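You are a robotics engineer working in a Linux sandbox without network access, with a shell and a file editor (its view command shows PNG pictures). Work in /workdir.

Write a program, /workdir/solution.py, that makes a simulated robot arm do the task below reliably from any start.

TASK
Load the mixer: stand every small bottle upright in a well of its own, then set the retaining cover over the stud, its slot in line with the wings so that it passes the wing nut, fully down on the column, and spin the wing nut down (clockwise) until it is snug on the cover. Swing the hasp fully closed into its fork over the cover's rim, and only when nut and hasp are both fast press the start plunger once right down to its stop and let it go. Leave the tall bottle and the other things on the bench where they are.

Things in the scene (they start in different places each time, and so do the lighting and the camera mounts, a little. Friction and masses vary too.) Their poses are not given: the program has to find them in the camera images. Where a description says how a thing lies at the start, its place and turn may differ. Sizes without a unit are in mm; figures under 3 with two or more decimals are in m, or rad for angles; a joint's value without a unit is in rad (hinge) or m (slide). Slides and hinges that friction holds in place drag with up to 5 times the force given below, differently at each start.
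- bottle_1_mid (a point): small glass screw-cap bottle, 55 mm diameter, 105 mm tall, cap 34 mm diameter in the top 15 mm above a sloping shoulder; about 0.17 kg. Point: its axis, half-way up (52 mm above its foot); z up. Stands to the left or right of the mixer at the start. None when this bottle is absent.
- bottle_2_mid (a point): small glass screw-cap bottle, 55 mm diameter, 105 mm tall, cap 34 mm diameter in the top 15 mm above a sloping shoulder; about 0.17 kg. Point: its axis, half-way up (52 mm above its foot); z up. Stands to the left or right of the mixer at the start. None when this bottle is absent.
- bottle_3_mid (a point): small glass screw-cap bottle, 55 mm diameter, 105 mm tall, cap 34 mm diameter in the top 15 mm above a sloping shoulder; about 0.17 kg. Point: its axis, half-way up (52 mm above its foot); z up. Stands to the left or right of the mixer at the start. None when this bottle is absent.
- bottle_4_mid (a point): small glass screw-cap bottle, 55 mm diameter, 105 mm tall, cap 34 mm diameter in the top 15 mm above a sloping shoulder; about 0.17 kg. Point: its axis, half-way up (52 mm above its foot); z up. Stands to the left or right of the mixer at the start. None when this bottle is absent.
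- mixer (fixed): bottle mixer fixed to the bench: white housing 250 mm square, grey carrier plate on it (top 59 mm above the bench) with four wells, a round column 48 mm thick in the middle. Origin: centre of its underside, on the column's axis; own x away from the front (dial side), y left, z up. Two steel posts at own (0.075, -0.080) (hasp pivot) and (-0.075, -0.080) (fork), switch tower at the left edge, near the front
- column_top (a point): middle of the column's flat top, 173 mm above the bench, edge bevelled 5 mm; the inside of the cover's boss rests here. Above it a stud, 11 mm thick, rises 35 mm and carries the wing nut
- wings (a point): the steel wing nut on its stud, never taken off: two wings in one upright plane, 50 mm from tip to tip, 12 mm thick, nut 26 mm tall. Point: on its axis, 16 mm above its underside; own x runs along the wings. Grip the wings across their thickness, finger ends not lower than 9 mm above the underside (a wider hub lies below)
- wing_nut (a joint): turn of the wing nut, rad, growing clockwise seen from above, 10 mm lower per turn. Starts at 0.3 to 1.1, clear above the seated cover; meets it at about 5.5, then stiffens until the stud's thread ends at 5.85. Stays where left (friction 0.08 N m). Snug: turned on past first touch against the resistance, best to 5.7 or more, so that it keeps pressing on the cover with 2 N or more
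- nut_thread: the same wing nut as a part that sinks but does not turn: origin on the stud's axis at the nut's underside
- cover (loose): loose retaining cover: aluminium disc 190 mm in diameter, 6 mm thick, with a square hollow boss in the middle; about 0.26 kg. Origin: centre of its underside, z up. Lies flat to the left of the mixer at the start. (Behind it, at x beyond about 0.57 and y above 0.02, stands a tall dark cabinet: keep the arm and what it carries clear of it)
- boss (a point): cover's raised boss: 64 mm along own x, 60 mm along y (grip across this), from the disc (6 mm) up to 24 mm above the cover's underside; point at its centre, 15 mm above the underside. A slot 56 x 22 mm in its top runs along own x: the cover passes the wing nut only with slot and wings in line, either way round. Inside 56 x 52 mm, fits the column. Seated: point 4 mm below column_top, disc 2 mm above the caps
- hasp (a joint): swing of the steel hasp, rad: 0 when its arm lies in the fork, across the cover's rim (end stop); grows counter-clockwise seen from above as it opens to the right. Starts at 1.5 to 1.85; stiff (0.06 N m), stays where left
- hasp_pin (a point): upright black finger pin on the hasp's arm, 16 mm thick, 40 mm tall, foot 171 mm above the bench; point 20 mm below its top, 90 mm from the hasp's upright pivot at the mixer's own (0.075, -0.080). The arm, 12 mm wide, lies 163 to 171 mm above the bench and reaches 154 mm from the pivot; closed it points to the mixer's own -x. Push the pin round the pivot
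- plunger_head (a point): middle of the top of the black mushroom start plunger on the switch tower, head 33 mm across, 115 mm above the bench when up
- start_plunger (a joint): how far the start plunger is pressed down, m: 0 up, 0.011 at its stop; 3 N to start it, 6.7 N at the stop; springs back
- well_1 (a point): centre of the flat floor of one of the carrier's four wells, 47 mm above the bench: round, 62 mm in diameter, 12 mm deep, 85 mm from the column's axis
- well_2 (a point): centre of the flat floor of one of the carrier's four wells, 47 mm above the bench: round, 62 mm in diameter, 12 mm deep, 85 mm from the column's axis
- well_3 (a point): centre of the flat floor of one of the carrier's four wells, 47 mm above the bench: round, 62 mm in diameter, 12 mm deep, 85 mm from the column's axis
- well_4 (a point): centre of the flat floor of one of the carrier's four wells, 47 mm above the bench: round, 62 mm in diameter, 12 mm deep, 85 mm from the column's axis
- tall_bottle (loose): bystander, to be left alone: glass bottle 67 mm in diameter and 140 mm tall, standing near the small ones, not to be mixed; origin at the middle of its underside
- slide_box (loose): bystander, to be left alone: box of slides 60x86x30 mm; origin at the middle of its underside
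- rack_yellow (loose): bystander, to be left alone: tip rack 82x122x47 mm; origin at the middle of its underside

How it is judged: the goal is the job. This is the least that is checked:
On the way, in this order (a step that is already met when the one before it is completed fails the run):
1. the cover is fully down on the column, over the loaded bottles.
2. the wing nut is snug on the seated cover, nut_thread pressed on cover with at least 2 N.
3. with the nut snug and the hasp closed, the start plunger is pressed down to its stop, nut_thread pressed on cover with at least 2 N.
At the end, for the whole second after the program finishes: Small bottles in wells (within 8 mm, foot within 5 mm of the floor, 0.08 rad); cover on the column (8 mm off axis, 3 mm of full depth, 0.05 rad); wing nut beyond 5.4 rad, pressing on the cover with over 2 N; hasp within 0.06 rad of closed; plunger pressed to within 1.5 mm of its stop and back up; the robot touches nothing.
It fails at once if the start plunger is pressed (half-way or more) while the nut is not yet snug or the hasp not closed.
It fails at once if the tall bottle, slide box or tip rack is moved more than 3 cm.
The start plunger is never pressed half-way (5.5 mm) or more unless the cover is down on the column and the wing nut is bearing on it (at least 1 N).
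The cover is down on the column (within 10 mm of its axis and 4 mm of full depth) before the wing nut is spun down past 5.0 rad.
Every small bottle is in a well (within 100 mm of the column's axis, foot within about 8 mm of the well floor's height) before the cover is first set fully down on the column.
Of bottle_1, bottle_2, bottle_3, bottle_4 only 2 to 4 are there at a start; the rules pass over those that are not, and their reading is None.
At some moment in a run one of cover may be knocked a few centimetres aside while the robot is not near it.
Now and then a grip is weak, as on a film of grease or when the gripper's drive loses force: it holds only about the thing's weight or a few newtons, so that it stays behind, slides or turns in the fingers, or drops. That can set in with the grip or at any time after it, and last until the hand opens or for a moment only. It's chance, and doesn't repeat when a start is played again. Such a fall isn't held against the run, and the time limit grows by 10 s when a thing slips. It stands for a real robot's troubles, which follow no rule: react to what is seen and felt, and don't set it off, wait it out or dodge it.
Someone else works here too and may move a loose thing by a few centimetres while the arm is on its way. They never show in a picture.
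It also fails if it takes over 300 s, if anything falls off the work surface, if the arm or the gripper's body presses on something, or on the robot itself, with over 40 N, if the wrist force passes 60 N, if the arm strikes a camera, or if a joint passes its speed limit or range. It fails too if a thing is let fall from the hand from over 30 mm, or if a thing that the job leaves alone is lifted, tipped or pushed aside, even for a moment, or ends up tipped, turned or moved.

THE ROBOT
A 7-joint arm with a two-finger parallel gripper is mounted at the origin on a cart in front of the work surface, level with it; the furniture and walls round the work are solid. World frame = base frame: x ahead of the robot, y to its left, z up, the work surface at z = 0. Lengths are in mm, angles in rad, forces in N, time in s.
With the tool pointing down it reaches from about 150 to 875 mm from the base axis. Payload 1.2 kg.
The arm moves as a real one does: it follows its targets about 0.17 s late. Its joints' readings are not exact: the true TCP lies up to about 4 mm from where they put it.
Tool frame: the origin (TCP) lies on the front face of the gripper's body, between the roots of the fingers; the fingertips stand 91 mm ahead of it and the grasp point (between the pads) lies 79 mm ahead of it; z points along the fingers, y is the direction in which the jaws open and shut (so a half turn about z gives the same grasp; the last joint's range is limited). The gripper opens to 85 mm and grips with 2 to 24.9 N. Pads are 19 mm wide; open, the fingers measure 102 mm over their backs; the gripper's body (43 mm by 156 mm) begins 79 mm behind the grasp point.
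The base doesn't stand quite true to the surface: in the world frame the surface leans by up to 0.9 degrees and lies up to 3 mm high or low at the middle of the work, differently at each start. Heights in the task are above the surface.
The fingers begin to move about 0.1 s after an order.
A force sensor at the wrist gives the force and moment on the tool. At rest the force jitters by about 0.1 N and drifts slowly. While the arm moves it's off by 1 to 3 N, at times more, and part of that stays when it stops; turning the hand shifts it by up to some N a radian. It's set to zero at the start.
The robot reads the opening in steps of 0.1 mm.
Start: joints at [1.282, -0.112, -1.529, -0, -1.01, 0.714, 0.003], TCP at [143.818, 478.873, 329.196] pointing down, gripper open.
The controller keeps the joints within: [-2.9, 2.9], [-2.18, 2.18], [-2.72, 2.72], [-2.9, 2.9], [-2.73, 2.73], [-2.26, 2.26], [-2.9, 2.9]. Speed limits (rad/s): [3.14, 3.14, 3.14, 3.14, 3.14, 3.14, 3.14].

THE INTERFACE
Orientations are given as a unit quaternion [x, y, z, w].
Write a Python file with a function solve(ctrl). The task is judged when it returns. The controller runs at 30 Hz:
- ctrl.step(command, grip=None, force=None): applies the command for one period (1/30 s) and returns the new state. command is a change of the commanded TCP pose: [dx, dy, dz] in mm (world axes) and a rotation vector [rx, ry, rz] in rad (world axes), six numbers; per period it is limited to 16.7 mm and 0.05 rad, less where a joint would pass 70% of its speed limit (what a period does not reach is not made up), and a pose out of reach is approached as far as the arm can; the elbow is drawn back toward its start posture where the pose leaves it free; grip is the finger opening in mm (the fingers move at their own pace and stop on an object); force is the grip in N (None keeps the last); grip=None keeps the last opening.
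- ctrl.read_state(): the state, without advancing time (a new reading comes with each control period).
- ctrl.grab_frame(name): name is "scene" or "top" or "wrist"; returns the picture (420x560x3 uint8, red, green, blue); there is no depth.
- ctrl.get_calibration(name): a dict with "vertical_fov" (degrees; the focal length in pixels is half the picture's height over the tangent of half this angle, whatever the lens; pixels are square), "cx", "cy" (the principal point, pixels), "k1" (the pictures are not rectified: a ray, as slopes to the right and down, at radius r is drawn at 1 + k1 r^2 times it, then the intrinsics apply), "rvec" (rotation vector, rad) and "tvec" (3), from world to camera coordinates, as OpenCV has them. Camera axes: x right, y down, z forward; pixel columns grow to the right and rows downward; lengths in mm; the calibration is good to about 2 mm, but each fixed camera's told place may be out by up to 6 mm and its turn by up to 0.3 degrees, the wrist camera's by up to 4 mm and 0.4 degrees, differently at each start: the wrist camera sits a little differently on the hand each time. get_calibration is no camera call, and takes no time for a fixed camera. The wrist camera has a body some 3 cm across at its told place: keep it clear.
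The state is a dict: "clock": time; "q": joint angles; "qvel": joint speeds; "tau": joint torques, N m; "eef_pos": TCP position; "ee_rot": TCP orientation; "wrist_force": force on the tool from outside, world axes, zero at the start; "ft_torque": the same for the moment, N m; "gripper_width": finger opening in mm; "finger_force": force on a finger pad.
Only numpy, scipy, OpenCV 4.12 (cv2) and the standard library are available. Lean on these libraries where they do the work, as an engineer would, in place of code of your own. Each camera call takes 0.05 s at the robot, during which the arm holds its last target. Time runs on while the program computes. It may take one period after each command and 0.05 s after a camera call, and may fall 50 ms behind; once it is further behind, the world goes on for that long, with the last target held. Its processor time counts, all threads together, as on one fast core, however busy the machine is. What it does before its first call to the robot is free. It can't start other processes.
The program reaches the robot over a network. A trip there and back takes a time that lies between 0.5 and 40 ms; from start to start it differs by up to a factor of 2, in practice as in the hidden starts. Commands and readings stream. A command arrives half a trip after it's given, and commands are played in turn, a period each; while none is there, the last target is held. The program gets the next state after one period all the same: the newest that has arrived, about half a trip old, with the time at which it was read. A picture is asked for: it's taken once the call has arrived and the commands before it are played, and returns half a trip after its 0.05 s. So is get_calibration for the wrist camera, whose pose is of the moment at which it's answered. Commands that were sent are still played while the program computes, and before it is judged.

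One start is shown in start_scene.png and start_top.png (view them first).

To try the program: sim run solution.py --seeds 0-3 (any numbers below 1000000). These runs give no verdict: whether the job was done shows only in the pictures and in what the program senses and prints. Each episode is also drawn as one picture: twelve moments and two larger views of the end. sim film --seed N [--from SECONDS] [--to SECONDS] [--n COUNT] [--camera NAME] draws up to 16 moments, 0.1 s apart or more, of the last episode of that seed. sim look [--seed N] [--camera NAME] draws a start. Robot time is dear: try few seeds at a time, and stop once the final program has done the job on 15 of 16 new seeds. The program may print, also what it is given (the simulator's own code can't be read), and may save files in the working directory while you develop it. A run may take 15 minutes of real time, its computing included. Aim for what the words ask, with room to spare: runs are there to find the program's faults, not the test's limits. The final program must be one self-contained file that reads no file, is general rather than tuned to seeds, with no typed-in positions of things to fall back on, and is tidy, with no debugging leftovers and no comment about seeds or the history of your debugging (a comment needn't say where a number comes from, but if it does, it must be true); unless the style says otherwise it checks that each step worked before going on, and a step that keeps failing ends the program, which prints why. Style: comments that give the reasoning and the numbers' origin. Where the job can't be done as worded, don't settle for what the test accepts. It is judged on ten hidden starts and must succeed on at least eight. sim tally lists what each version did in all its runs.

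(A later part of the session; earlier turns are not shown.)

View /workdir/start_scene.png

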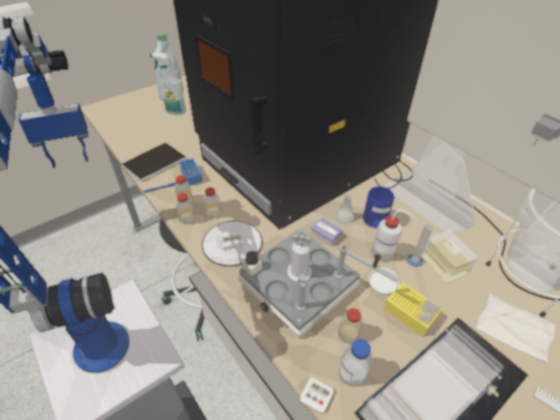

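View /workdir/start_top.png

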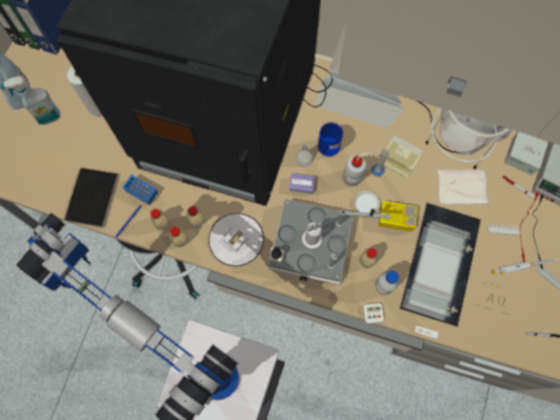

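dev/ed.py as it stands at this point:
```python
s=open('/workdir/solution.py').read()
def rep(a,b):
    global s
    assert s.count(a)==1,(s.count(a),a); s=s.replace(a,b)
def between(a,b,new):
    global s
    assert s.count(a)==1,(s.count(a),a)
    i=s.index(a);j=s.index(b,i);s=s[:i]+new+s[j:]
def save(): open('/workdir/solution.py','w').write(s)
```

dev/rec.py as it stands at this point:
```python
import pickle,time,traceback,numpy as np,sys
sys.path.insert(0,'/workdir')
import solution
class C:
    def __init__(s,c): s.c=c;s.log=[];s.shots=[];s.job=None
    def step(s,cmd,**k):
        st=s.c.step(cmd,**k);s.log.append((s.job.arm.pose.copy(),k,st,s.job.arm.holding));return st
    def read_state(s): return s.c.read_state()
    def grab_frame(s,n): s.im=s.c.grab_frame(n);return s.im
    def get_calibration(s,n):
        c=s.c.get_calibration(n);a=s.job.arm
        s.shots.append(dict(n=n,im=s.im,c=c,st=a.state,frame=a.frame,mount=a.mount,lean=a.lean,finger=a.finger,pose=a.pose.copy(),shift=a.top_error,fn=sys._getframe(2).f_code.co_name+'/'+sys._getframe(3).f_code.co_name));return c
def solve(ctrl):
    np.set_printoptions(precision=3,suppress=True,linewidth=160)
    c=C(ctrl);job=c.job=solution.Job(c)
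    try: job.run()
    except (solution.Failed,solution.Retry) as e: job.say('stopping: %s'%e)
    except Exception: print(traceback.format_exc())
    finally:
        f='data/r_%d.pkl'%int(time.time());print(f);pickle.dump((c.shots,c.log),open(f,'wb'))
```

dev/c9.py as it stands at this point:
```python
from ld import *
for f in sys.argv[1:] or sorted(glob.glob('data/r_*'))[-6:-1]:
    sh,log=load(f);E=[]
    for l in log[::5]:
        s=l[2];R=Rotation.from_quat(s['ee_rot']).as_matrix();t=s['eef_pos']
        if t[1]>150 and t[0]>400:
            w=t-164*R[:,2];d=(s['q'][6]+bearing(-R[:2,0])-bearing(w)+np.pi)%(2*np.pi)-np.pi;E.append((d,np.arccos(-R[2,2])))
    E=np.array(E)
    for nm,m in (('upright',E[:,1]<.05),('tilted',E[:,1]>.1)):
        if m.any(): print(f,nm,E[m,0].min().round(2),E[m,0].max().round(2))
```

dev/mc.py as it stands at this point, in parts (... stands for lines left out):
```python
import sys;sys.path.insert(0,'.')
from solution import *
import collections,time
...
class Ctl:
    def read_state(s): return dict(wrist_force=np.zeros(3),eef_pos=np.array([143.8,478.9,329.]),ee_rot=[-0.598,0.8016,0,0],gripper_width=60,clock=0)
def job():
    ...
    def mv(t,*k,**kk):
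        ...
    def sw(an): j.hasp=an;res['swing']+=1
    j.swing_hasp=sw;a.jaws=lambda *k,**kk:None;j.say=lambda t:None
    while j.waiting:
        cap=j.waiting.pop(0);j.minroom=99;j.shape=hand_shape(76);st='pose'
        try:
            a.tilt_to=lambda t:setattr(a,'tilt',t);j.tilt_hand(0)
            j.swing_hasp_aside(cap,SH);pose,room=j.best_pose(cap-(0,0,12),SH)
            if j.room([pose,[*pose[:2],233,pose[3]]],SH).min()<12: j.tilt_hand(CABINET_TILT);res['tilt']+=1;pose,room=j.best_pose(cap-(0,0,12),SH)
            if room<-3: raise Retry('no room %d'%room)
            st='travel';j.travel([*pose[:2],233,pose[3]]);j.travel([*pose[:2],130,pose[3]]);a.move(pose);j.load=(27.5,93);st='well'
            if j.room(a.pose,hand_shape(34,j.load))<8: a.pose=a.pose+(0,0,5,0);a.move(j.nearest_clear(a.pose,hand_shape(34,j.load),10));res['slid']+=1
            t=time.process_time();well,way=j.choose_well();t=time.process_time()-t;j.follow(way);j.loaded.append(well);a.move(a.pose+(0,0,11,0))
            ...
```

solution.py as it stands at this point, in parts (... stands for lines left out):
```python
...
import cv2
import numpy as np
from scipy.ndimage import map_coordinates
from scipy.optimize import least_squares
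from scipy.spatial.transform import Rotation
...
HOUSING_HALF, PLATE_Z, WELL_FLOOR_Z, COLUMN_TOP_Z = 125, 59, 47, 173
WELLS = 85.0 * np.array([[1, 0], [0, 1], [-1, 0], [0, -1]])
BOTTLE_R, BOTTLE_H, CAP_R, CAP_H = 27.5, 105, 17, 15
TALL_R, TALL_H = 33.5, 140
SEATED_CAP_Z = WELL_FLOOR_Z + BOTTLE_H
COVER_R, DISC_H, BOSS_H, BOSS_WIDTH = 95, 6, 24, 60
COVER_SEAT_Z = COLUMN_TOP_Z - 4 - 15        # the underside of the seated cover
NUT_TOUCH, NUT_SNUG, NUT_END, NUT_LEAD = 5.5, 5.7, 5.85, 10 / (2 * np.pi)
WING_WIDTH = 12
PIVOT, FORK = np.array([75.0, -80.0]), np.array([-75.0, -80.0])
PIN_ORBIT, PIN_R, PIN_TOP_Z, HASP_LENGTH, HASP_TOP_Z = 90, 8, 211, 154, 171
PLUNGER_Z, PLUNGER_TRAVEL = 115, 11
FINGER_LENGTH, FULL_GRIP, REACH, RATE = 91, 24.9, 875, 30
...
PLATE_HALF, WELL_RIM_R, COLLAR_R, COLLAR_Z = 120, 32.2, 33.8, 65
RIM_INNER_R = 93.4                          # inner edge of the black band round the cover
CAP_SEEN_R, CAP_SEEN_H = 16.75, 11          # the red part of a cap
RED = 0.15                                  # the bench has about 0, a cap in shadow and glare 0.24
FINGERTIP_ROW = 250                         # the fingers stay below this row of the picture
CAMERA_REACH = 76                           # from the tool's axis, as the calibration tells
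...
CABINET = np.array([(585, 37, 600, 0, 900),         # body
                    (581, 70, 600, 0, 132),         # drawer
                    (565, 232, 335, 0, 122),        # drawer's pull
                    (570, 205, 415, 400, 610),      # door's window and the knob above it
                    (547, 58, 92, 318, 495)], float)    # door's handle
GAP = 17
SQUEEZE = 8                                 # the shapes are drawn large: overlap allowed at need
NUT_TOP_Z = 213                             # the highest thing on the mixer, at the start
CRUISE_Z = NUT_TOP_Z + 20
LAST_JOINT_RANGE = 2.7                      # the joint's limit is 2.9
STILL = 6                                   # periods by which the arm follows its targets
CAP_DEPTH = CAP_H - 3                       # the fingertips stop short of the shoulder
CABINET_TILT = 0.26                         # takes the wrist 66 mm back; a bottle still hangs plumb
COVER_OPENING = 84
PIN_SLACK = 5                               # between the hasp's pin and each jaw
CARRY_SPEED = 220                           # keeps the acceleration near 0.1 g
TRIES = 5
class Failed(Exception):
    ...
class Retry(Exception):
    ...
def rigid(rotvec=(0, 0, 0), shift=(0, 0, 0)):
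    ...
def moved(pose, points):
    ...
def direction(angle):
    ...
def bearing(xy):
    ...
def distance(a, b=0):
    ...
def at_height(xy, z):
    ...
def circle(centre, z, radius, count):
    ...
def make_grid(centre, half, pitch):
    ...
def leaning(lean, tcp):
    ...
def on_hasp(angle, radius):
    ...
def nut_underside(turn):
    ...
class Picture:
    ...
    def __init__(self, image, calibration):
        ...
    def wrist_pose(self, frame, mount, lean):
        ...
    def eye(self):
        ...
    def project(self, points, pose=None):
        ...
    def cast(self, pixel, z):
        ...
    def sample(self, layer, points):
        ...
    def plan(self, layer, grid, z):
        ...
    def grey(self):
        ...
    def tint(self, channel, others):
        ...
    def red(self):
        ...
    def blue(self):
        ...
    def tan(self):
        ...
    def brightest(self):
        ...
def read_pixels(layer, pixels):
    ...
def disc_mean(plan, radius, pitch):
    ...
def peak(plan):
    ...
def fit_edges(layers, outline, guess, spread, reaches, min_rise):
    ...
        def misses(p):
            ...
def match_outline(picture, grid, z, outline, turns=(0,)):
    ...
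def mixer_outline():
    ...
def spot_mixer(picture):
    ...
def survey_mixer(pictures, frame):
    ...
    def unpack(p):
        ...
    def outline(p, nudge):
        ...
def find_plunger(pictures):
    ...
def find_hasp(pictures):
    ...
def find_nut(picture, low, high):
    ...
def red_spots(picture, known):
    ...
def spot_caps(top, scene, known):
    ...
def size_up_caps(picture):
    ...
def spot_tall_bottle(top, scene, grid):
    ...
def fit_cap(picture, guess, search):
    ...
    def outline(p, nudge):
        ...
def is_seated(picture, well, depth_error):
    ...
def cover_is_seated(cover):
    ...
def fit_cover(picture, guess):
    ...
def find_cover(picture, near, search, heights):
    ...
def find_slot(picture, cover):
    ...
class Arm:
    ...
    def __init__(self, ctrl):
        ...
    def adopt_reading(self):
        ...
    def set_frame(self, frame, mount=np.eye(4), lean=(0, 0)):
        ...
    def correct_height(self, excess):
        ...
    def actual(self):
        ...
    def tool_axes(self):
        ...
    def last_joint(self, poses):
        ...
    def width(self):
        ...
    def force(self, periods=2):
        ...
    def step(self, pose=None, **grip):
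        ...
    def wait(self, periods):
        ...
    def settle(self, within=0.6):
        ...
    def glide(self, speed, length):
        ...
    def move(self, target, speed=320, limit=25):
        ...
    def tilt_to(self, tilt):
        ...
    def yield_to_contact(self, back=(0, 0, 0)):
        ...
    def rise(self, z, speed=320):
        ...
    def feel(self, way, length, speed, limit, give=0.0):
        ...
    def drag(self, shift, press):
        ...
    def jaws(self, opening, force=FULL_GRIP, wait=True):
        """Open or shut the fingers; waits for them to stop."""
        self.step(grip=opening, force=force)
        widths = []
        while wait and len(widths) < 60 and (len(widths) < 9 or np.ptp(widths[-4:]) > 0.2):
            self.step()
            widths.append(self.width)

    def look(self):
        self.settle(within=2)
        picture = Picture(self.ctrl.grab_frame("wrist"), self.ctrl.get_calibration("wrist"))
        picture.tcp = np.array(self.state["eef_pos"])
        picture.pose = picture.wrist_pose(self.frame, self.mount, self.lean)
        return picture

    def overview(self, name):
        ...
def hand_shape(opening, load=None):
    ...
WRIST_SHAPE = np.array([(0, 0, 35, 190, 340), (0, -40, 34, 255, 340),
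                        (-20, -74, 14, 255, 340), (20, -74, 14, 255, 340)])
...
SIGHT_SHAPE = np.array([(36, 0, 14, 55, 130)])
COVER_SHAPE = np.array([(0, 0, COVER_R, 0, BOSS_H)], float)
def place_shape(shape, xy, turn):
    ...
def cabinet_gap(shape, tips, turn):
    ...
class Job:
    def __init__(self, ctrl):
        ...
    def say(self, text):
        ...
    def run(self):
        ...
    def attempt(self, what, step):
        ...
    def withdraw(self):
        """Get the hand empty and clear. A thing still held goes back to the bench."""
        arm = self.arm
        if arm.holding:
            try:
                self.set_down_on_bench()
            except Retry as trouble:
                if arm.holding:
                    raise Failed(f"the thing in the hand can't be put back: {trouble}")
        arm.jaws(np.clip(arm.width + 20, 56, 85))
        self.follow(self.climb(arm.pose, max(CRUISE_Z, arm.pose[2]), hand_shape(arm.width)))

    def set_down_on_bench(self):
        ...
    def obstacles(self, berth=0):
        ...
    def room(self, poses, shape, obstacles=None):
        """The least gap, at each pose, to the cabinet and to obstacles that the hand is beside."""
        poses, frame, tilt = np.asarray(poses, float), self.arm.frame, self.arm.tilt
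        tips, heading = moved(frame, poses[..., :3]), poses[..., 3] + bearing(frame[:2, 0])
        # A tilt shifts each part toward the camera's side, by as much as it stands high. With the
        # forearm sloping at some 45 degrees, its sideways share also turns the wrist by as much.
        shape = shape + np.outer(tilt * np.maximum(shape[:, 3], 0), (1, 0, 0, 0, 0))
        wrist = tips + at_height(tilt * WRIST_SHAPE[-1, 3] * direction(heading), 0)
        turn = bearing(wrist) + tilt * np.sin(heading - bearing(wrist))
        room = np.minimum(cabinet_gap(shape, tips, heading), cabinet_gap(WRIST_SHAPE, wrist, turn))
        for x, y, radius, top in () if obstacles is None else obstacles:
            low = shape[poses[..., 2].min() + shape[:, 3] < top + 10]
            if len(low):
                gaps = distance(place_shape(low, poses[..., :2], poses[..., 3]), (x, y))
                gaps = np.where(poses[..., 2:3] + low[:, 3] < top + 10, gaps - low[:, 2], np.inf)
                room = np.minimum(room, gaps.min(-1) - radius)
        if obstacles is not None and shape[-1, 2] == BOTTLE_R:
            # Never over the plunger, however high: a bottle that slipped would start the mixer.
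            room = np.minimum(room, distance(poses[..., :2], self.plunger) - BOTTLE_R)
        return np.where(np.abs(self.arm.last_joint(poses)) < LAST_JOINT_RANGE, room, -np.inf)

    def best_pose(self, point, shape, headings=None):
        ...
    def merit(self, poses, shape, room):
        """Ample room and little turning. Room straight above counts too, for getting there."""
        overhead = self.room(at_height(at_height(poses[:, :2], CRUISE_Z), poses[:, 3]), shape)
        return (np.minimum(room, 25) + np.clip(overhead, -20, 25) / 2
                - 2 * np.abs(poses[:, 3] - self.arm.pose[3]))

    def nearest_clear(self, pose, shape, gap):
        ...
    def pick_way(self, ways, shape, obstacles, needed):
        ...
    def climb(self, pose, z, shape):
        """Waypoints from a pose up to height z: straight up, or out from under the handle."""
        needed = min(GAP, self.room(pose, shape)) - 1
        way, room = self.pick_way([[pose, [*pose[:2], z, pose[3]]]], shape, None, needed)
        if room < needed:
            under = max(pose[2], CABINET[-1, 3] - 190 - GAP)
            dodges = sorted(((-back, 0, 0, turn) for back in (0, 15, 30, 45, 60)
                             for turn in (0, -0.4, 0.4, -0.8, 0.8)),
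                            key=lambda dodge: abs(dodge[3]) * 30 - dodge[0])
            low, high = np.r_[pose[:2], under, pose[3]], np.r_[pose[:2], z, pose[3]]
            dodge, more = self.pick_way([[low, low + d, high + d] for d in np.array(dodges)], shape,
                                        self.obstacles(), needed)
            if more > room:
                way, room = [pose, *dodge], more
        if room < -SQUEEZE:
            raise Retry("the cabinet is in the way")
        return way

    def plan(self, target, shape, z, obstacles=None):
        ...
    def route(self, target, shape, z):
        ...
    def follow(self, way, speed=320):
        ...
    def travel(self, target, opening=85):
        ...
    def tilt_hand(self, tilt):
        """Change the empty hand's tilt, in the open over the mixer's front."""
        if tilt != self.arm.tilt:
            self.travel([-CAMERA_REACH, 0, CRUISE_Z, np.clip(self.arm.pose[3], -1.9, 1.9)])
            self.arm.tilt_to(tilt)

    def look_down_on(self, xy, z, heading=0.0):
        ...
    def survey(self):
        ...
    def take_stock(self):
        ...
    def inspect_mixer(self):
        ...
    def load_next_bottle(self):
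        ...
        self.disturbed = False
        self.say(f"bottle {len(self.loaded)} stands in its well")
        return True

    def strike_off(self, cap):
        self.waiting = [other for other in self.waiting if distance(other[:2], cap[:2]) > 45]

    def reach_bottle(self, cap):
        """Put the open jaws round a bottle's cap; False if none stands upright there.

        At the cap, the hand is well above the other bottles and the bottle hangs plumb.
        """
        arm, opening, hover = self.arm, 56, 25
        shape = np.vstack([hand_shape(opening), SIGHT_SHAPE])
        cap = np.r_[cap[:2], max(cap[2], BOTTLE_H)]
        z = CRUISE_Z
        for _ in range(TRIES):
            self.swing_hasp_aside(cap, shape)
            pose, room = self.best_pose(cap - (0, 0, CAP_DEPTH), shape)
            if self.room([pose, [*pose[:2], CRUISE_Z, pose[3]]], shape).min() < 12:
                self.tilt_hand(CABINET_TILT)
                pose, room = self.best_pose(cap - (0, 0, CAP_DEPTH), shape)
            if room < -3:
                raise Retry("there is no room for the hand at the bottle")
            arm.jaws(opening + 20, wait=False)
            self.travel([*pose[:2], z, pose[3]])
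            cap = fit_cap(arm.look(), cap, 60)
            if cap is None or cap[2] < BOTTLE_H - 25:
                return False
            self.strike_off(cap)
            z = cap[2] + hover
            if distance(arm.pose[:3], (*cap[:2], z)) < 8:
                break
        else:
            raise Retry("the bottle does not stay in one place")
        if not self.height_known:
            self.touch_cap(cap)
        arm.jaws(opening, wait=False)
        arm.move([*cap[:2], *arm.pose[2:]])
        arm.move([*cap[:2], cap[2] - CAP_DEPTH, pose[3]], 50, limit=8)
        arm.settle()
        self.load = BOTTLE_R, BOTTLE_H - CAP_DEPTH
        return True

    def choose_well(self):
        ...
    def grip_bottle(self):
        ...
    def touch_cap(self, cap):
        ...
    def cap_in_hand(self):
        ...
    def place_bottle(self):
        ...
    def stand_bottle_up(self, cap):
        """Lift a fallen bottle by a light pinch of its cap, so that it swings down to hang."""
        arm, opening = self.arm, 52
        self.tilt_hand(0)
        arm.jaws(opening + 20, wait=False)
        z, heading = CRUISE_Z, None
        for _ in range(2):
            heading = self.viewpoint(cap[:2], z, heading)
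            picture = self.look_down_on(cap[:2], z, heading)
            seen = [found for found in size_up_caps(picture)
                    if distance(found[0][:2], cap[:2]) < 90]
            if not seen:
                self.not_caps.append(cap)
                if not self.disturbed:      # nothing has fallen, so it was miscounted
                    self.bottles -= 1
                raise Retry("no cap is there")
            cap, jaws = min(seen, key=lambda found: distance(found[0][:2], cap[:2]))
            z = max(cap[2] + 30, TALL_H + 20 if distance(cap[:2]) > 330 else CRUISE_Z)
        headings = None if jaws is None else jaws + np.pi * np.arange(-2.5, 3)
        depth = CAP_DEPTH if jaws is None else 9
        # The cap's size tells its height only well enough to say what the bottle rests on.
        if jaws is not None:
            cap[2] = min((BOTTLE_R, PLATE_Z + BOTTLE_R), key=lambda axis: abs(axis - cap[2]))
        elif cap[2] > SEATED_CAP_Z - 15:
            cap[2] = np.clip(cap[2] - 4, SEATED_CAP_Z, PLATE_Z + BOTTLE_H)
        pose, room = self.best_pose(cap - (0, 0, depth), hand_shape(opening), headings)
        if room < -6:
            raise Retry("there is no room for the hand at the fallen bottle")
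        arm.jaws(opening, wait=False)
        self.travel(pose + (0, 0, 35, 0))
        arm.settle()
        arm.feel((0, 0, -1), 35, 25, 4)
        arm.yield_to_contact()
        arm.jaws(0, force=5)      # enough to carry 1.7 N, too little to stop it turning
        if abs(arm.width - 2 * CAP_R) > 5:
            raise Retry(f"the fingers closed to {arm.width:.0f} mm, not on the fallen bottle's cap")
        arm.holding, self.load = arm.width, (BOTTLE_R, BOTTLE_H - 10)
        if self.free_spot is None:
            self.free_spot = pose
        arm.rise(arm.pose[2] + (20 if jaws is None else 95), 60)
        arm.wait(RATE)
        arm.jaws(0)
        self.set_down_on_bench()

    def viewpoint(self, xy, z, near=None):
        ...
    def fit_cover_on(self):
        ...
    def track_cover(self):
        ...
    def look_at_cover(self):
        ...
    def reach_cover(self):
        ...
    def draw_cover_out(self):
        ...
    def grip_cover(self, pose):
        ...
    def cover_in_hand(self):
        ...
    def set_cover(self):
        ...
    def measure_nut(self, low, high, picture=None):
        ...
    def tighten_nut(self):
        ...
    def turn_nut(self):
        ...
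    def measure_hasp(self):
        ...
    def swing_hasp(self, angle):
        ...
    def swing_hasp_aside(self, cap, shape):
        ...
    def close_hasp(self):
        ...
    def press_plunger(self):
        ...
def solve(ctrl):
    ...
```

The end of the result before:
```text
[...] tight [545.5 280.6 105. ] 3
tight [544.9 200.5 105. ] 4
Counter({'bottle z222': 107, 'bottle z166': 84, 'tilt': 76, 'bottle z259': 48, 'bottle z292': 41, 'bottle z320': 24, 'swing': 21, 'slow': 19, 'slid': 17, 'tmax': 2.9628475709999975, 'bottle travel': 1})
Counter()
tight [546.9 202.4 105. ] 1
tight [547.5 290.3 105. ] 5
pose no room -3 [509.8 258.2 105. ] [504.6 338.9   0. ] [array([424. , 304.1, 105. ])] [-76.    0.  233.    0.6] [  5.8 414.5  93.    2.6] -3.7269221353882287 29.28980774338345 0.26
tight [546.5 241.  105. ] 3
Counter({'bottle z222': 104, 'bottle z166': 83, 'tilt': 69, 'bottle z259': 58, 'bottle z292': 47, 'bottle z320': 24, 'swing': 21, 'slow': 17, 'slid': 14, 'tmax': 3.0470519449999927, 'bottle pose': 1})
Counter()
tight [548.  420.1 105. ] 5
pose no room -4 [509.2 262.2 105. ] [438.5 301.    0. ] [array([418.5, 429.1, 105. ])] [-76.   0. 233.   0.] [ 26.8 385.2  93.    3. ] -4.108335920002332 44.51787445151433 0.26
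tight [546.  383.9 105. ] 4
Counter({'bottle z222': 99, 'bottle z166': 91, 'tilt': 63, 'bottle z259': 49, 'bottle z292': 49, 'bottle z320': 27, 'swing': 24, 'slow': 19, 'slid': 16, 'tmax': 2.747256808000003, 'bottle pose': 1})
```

```bash
cd /workdir/dev && python3 - <<'EOF'
import ed
ed.rep("np.clip(self.arm.pose[3], -1.9, 1.9)","np.clip(self.arm.pose[3], 0, 1.9)")
ed.rep("            if room < -3:\n","            if room < -SQUEEZE:\n")
ed.save()
EOF
cd /workdir; sed -i 's/if room<-3/if room<-8/' dev/mc.py; python3 dev/mc.py 3 0 100 | tail -4; sim run dev/rec.py --seeds 117; python3 dev/c9.py $(ls data/r_* | tail -1)
```

```text
tight [546.9 202.4 105. ] 1
tight [547.5 290.3 105. ] 5
tight [546.5 241.  105. ] 3
Counter({'bottle z222': 104, 'bottle z166': 83, 'tilt': 69, 'bottle z259': 58, 'bottle z292': 47, 'bottle z320': 25, 'swing': 21, 'slow': 20, 'slid': 14, 'tmax': 2.921843163999995})
seed 117: ran (138.64 s, 1.94 s of it while the program computed)
  peaks (forces smoothed over 0.04 s; joint_speed as a share of its limit): {'wrist_N': 14.67, 'joint_speed': 0.48}; upsets: ['cover knocked at 40.6 s', 'bottle_1 was moved 29 mm at 45.8 s']
  printed:
      16.9 s  2 bottles, mixer at [ 529. -153.], hasp 1.58
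      37.6 s  bottle 1 stands in its well
      62.7 s  bottle 2 stands in its well
      96.8 s  the cover is down on the column
     115.5 s  the nut is at 5.85
     130.1 s  the hasp is at -0.01 by feel and 0.00 by sight
     137.2 s  the mixer is started
    data/r_1799228309.pkl
seed 117 drawn, picture: /workdir/pics/film_49_117.png
1 run
data/r_1799228309.pkl tilted 0.05 0.1
```

```bash
cd /workdir && md5sum solution.py && sim run solution.py --seeds 119-122
```

```text
2ea2edf0daf8dfd08fdf9829cdab025b  solution.py
seed 119: ran (44.01 s, 1.72 s of it while the program computed)
  peaks (forces smoothed over 0.04 s; joint_speed as a share of its limit): {'wrist_N': 5.07, 'joint_speed': 0.42}; upsets: ['bottle_2 was moved 27 mm at 25.6 s', 'cover knocked at 33.2 s']
  printed:
      16.8 s  2 bottles, mixer at [ 532. -136.], hasp 1.51
      42.1 s  bottle 1 stands in its well
      42.1 s  loading a bottle: the cabinet is in the way
      42.7 s  stopping: the cabinet is in the way
seed 120: ran (150.92 s, 2.35 s of it while the program computed)
  peaks (forces smoothed over 0.04 s; joint_speed as a share of its limit): {'wrist_N': 15.46, 'joint_speed': 0.48}
  printed:
      16.8 s  2 bottles, mixer at [ 530. -154.], hasp 1.70
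      27.7 s  loading a bottle: it slipped out of the fingers
      47.8 s  bottle 1 stands in its well
      66.0 s  bottle 2 stands in its well
      78.9 s  the cover is drawn 27 mm into the open
     108.2 s  the cover is down on the column
     128.7 s  the nut is at 5.82
     142.6 s  the hasp is at -0.02 by feel and -0.00 by sight
     149.6 s  the mixer is started
seed 121: ran (107.42 s, 1.83 s of it while the program computed)
  peaks (forces smoothed over 0.04 s; joint_speed as a share of its limit): {'wrist_N': 5.92, 'joint_speed': 0.46}; upsets: ['cover knocked at 39.3 s', 'bottle_2 was moved 15 mm at 41.4 s']
  printed:
      16.9 s  2 bottles, mixer at [ 525. -148.], hasp 1.78
      36.2 s  bottle 1 stands in its well
      59.4 s  loading a bottle: the bottle does not stand upright in its well
      72.4 s  loading a bottle: the cabinet is in the way
      83.5 s  loading a bottle: the cabinet is in the way
      94.6 s  loading a bottle: the cabinet is in the way
     105.7 s  loading a bottle: the cabinet is in the way
     106.1 s  stopping: loading a bottle failed 5 times; last: the cabinet is in the way
seed 122: ran (178.46 s, 3.29 s of it while the program computed)
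  peaks (forces smoothed over 0.04 s; joint_speed as a share of its limit): {'wrist_N': 15.37, 'joint_speed': 0.49}; upsets: ['bottle_1 was moved 25 mm at 22.4 s', 'cover knocked at 50.4 s']
  printed:
      16.9 s  3 bottles, mixer at [ 529. -151.], hasp 1.68
      31.8 s  loading a bottle: it slipped out of the fingers
      53.8 s  bottle 1 stands in its well
      71.3 s  bottle 2 stands in its well
      80.6 s  loading a bottle: it slipped out of the fingers
     106.9 s  bottle 3 stands in its well
     138.0 s  the cover is down on the column
     156.2 s  the nut is at 5.86
     170.1 s  the hasp is at -0.02 by feel and -0.00 by sight
     177.1 s  the mixer is started
seed 119 drawn, picture: /workdir/pics/film_53_119.png
seed 120 drawn, picture: /workdir/pics/film_53_120.png
seed 121 drawn, picture: /workdir/pics/film_53_121.png
seed 122 drawn, picture: /workdir/pics/film_53_122.png
4 run
```

View /workdir/pics/film_53_119.png

View /workdir/pics/film_53_121.png

```bash
cd /workdir && sim film --seed 121 --from 48 --to 60 --n 12 --camera wrist
```

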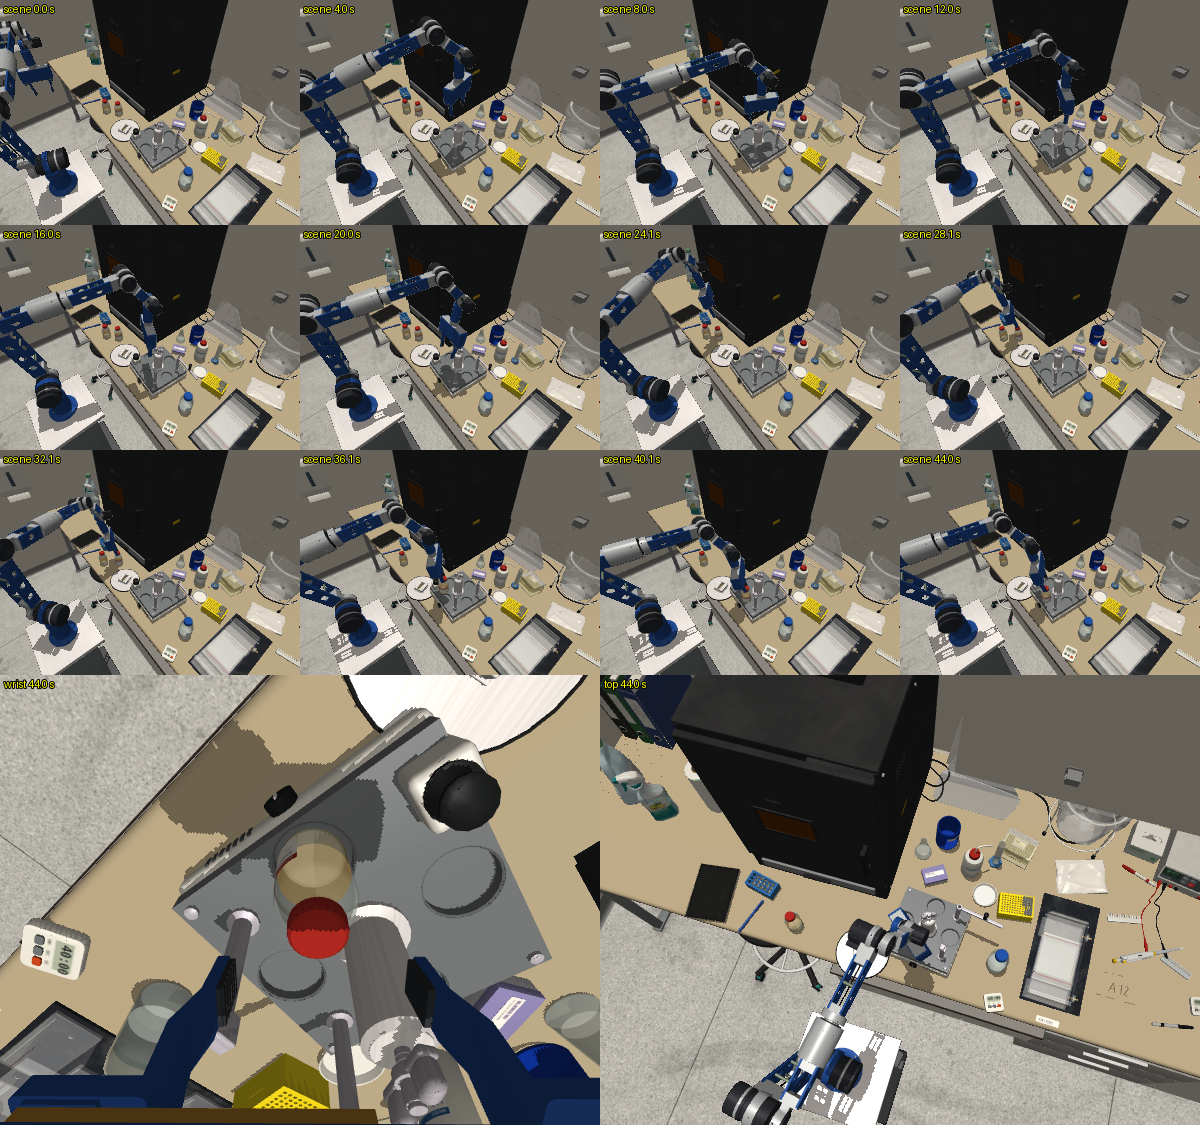

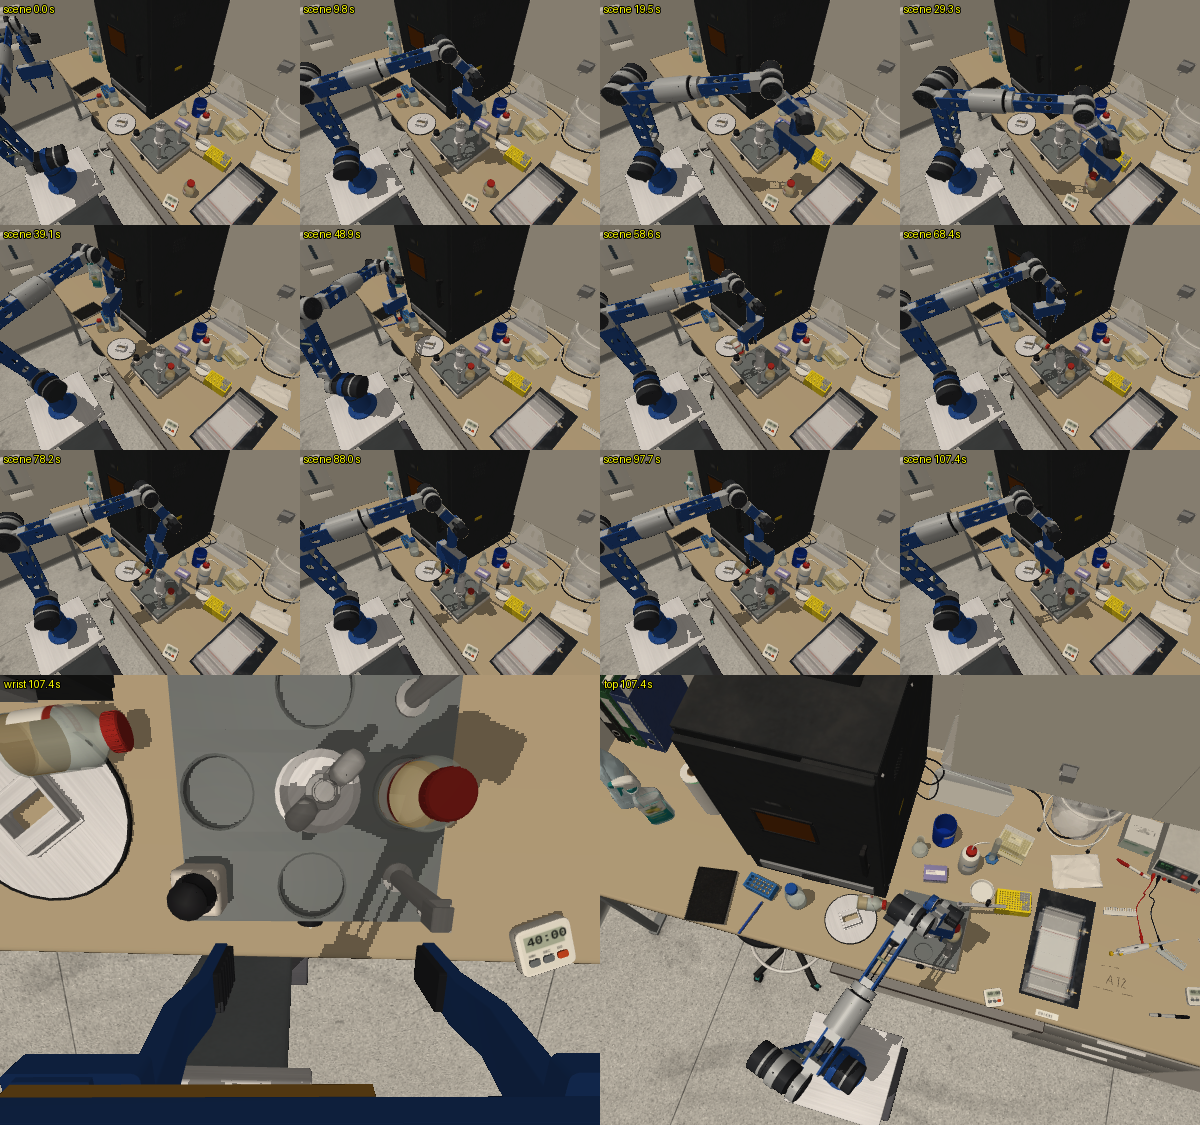

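```text
picture: /workdir/pics/part_13_121.png
```

View /workdir/pics/part_13_121.png

```bash
cd /workdir && sim film --seed 121 --from 49 --to 59 --n 12
```

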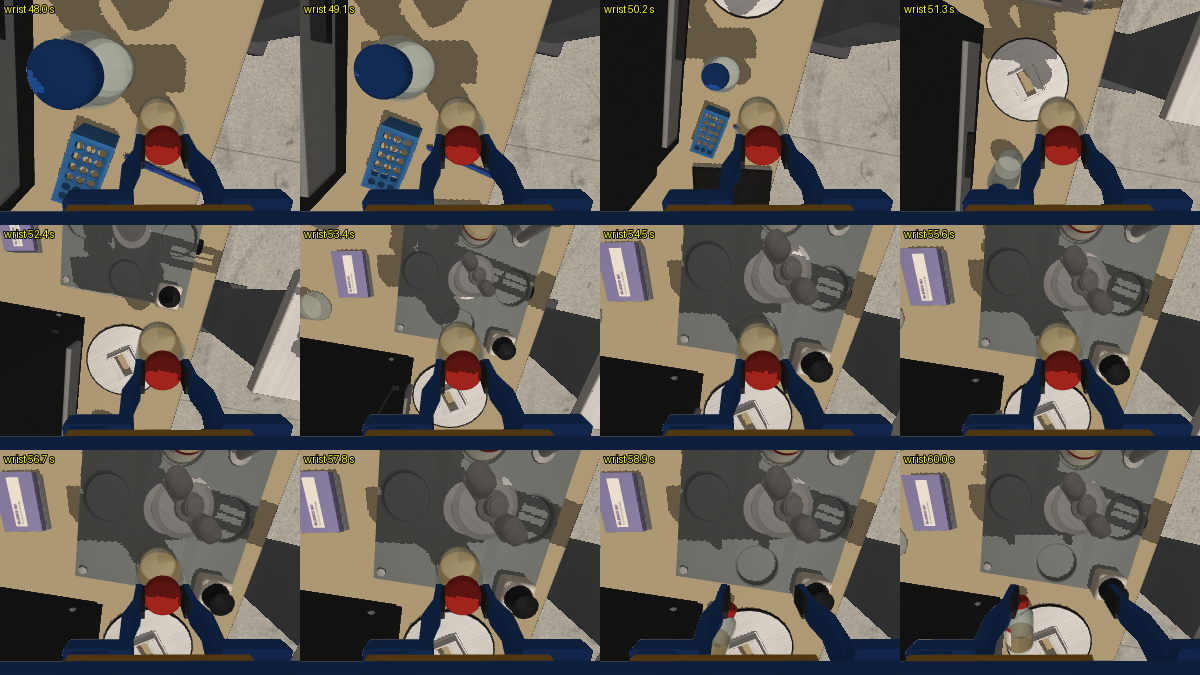

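```text
picture: /workdir/pics/part_14_121.png
```

```bash
cd /workdir && md5sum solution.py && sim film --seed 121 --from 55.8 --to 58.8 --n 16 --camera wrist; sim film --seed 121 --from 56 --to 58.6 --n 6 --camera scene
```

```text
2ea2edf0daf8dfd08fdf9829cdab025b  solution.py
picture: /workdir/pics/part_15_121.png
picture: /workdir/pics/part_16_121.png
```

View /workdir/pics/part_15_121.png

View /workdir/pics/part_16_121.png

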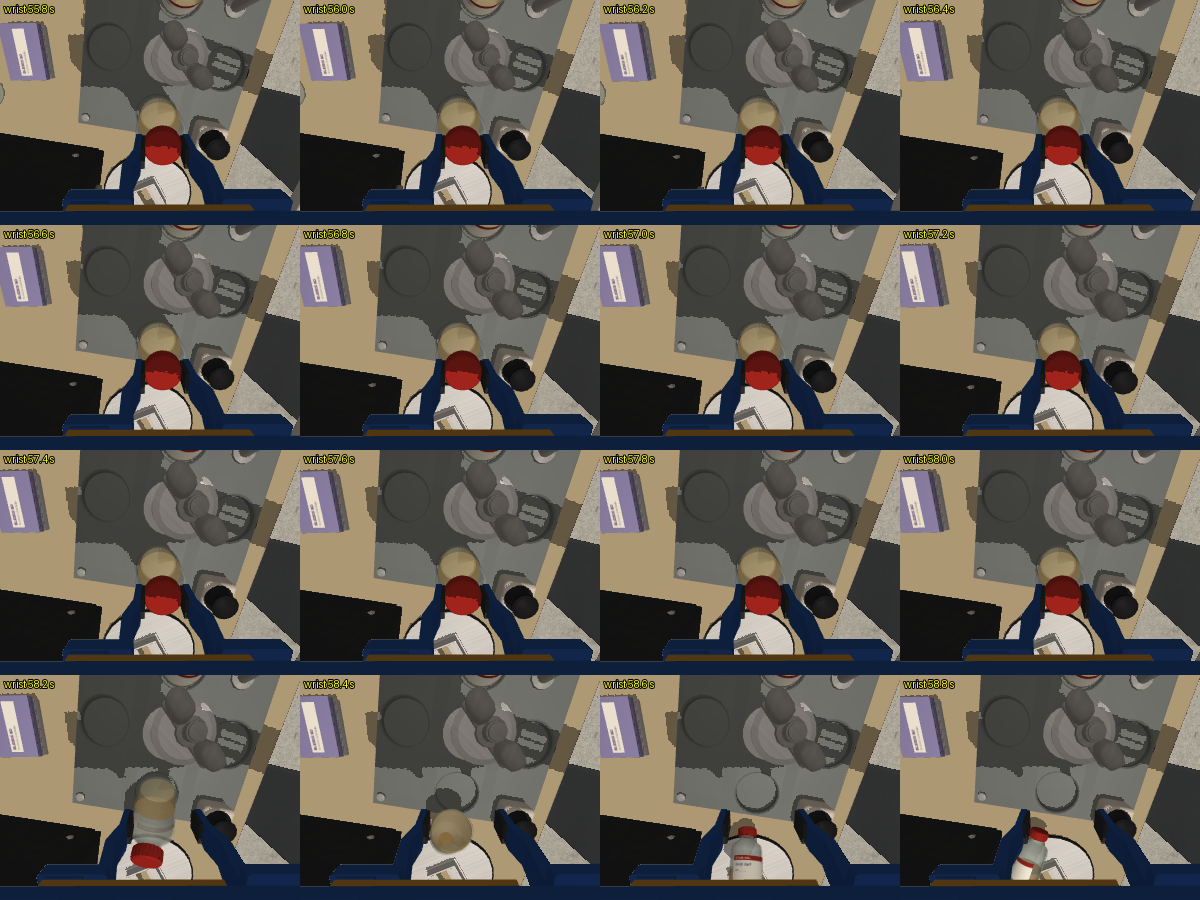

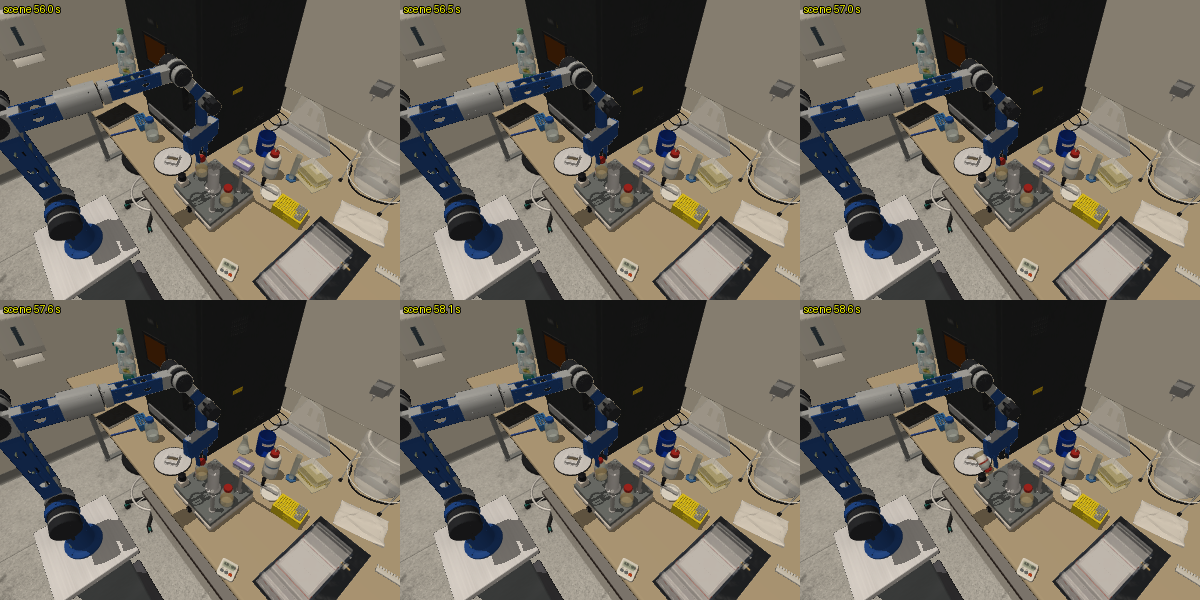

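```bash
cd /workdir && sim film --seed 121 --from 58.0 --to 58.3 --n 4 --camera wrist; grep -n "def climb" -A 20 solution.py; grep -n "def place_bottle" -A 40 solution.py
```

View /workdir/pics/part_17_121.png

```text
picture: /workdir/pics/part_17_121.png
849:    def climb(self, pose, z, shape):
850-        """Waypoints from a pose up to height z: straight up, or out from under the handle."""
851-        needed = min(GAP, self.room(pose, shape)) - 1
852-        way, room = self.pick_way([[pose, [*pose[:2], z, pose[3]]]], shape, None, needed)
853-        if room < needed:
854-            under = max(pose[2], CABINET[-1, 3] - 190 - GAP)
855-            dodges = sorted(((-back, 0, 0, turn) for back in (0, 15, 30, 45, 60)
856-                             for turn in (0, -0.4, 0.4, -0.8, 0.8)),
857-                            key=lambda dodge: abs(dodge[3]) * 30 - dodge[0])
858-            low, high = np.r_[pose[:2], under, pose[3]], np.r_[pose[:2], z, pose[3]]
859-            dodge, more = self.pick_way([[low, low + d, high + d] for d in np.array(dodges)], shape,
860-                                        self.obstacles(), needed)
861-            if more > room:
862-                way, room = [pose, *dodge], more
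863-        if room < -SQUEEZE:
864-            raise Retry("the cabinet is in the way")
865-        return way
866-
867-    def plan(self, target, shape, z, obstacles=None):
868-        """Waypoints to the target, crossing at height z; and the room it has to spare.
869-
1091:    def place_bottle(self):
1092-        arm, hang = self.arm, self.load[1]
1093-        as_gripped = self.cap_in_hand()
1094-        arm.holding = arm.width
1095-        shape = hand_shape(arm.width, self.load)
1096-        if self.room(arm.pose, shape) < 8:      # the drawer's pull may overhang it
1097-            arm.rise(arm.pose[2] + 5, 50)       # a dragged foot would twist it in the fingers
1098-            arm.move(self.nearest_clear(arm.pose, shape, 10), 60, limit=15)
1099-        self.free_spot = arm.pose
1100-        well, way = self.choose_well()
1101-        pose = way[-1]
1102-        self.follow(way, CARRY_SPEED)
1103-        # The jaws centre the cap between them; it can only have slid down or toward the camera.
1104-        slid = self.cap_in_hand() - as_gripped
1105-        aim = WELLS[well] - slid[0] * direction(pose[3])
1106-        # The well leaves 3.5 mm all round: should the foot land on the rim, try around it.
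1107-        for shift in [(0, 0), *(4.5 * direction(np.arange(6) * np.pi / 3))]:
1108-            arm.move([*(aim + shift), PLATE_Z + 7 + hang - slid[2], pose[3]], 100, limit=10)
1109-            arm.settle(within=1)
1110-            touch = arm.feel((0, 0, -1), 34, 15, 3, give=0.05)
1111-            if touch is None:
1112-                raise Retry("the bottle met no floor")
1113-            arm.yield_to_contact((0, 0, 1.5))
1114-            slid = self.cap_in_hand() - as_gripped
1115-            if touch[2] - hang + slid[2] < (PLATE_Z + WELL_FLOOR_Z) / 2:
1116-                break
1117-            arm.rise(PLATE_Z + 7 + hang - slid[2])
1118-        else:
1119-            raise Retry("the bottle does not go into the well")
1120-        arm.holding = None
1121-        arm.jaws(60)
1122-        arm.rise(SEATED_CAP_Z + 25, 150)
1123-        if not is_seated(arm.look(), well, 8):
1124-            raise Retry("the bottle does not stand upright in its well")
1125-        self.loaded.append(well)
1126-
1127-    def stand_bottle_up(self, cap):
1128-        """Lift a fallen bottle by a light pinch of its cap, so that it swings down to hang."""
1129-        arm, opening = self.arm, 52
1130-        self.tilt_hand(0)
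1131-        arm.jaws(opening + 20, wait=False)
```

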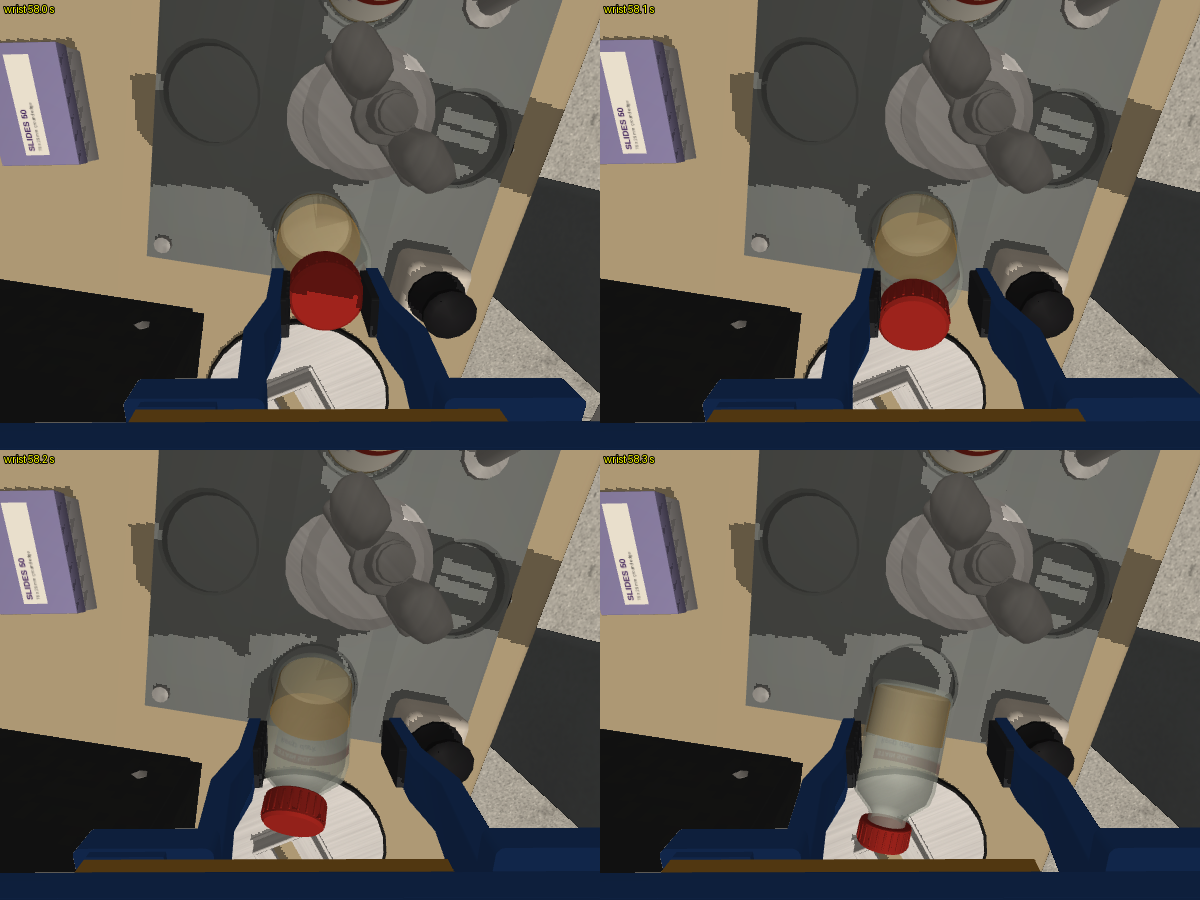

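```bash
cd /workdir/dev && python3 - <<'EOF'
import ed
ed.rep("""    def look(self):""",'''    def let_go(self, opening):
        """Ease the grip first: jaws that spring apart from full force may flick a thing over."""
        self.holding = None
        for change in (-2, 4):
            self.jaws(np.clip(self.width + change, 0, 85), force=2)
        self.jaws(opening)

    def look(self):''')
ed.rep("""        arm.holding = None
        arm.jaws(60)
""","""        arm.let_go(60)
""")
ed.rep("""        arm.holding = None
        arm.jaws(np.clip(arm.width + 30, 56, 85))
""","""        arm.let_go(np.clip(arm.width + 30, 56, 85))
""")
ed.rep("""        arm.holding = None
        arm.jaws(COVER_OPENING)
""","""        arm.let_go(COVER_OPENING)
""")
ed.rep("        arm.jaws(np.clip(arm.width + 20, 56, 85))\n","        arm.let_go(np.clip(arm.width + 20, 56, 85))\n")
ed.rep("""        return np.where(np.abs(self.arm.last_joint(poses)) < LAST_JOINT_RANGE, room, -np.inf)
""","""        # Yielding and aiming can take the last joint a little past its range: allow the way back.
        limit = np.clip(abs(self.arm.last_joint(self.arm.pose)) + 0.03, LAST_JOINT_RANGE, 2.82)
        return np.where(np.abs(self.arm.last_joint(poses)) < limit, room, -np.inf)
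""")
ed.rep("""        return (np.minimum(room, 25) + np.clip(overhead, -20, 25) / 2
                - 2 * np.abs(poses[:, 3] - self.arm.pose[3]))
""","""        wound = np.maximum(np.abs(self.arm.last_joint(poses)) + 0.2 - LAST_JOINT_RANGE, 0)
        return (np.minimum(room, 25) + np.clip(overhead, -20, 25) / 2
                - 2 * np.abs(poses[:, 3] - self.arm.pose[3]) - 30 * wound)
""")
ed.rep("""            pose, room = self.best_pose(cap - (0, 0, CAP_DEPTH), shape)
            if self.room([pose, [*pose[:2], CRUISE_Z, pose[3]]], shape).min() < 12:
                self.tilt_hand(CABINET_TILT)
                pose, room = self.best_pose(cap - (0, 0, CAP_DEPTH), shape)
""","""            pose, room = self.pose_at_cap(cap - (0, 0, CAP_DEPTH), shape)
""")
ed.rep("""    def reach_bottle(self""",'''    def pose_at_cap(self, point, shape, headings=None):
        """The best pose and its room, once the hand is tilted if the cabinet calls for that."""
        pose, _ = self.best_pose(point, shape, headings)
        if self.room([pose, [*pose[:2], CRUISE_Z, pose[3]]], shape).min() < 12:
            self.tilt_hand(CABINET_TILT)
        return self.best_pose(point, shape, headings)

    def reach_bottle(self''')
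ed.rep("pose, room = self.best_pose(cap - (0, 0, depth), hand_shape(opening), headings)","pose, room = self.pose_at_cap(cap - (0, 0, depth), hand_shape(opening), headings)")
ed.save()
s=open('mc.py').read()
s=s.replace("a.move(a.pose+(0,0,11,0))","a.move(a.pose+(*rg.normal(0,3,2),11,0))")
open('mc.py','w').write(s)
EOF
cd /workdir; awk 'length>100{print FNR": "length}' solution.py; python3 dev/mc.py 6 200 0 & python3 dev/mc.py 7 0 100 & python3 dev/mc.py 8 0 100; wait
```

```text
Counter({'cover ok': 200, 'drag0': 102})
Counter({'cover ok': 200, 'drag0': 102})
Counter()
tight [496.3 256.6 105. ] 2
tight [546.5 206.7 105. ] 0
Counter({'bottle z222': 102, 'bottle z166': 80, 'tilt': 58, 'bottle z259': 43, 'bottle z292': 41, 'bottle z320': 24, 'swing': 23, 'slow': 15, 'slid': 13, 'tmax': 2.763342632000004})
Counter()
tight [547. 282. 105.] 4
tight [475.4 269.2 105. ] 5
tight [547.6 247.1 105. ] 2
tight [491.9 307.7 105. ] 2
Counter({'bottle z222': 106, 'bottle z166': 75, 'tilt': 70, 'bottle z292': 47, 'bottle z259': 43, 'bottle z320': 28, 'swing': 26, 'slow': 21, 'slid': 10, 'tmax': 2.878376555999978})
```

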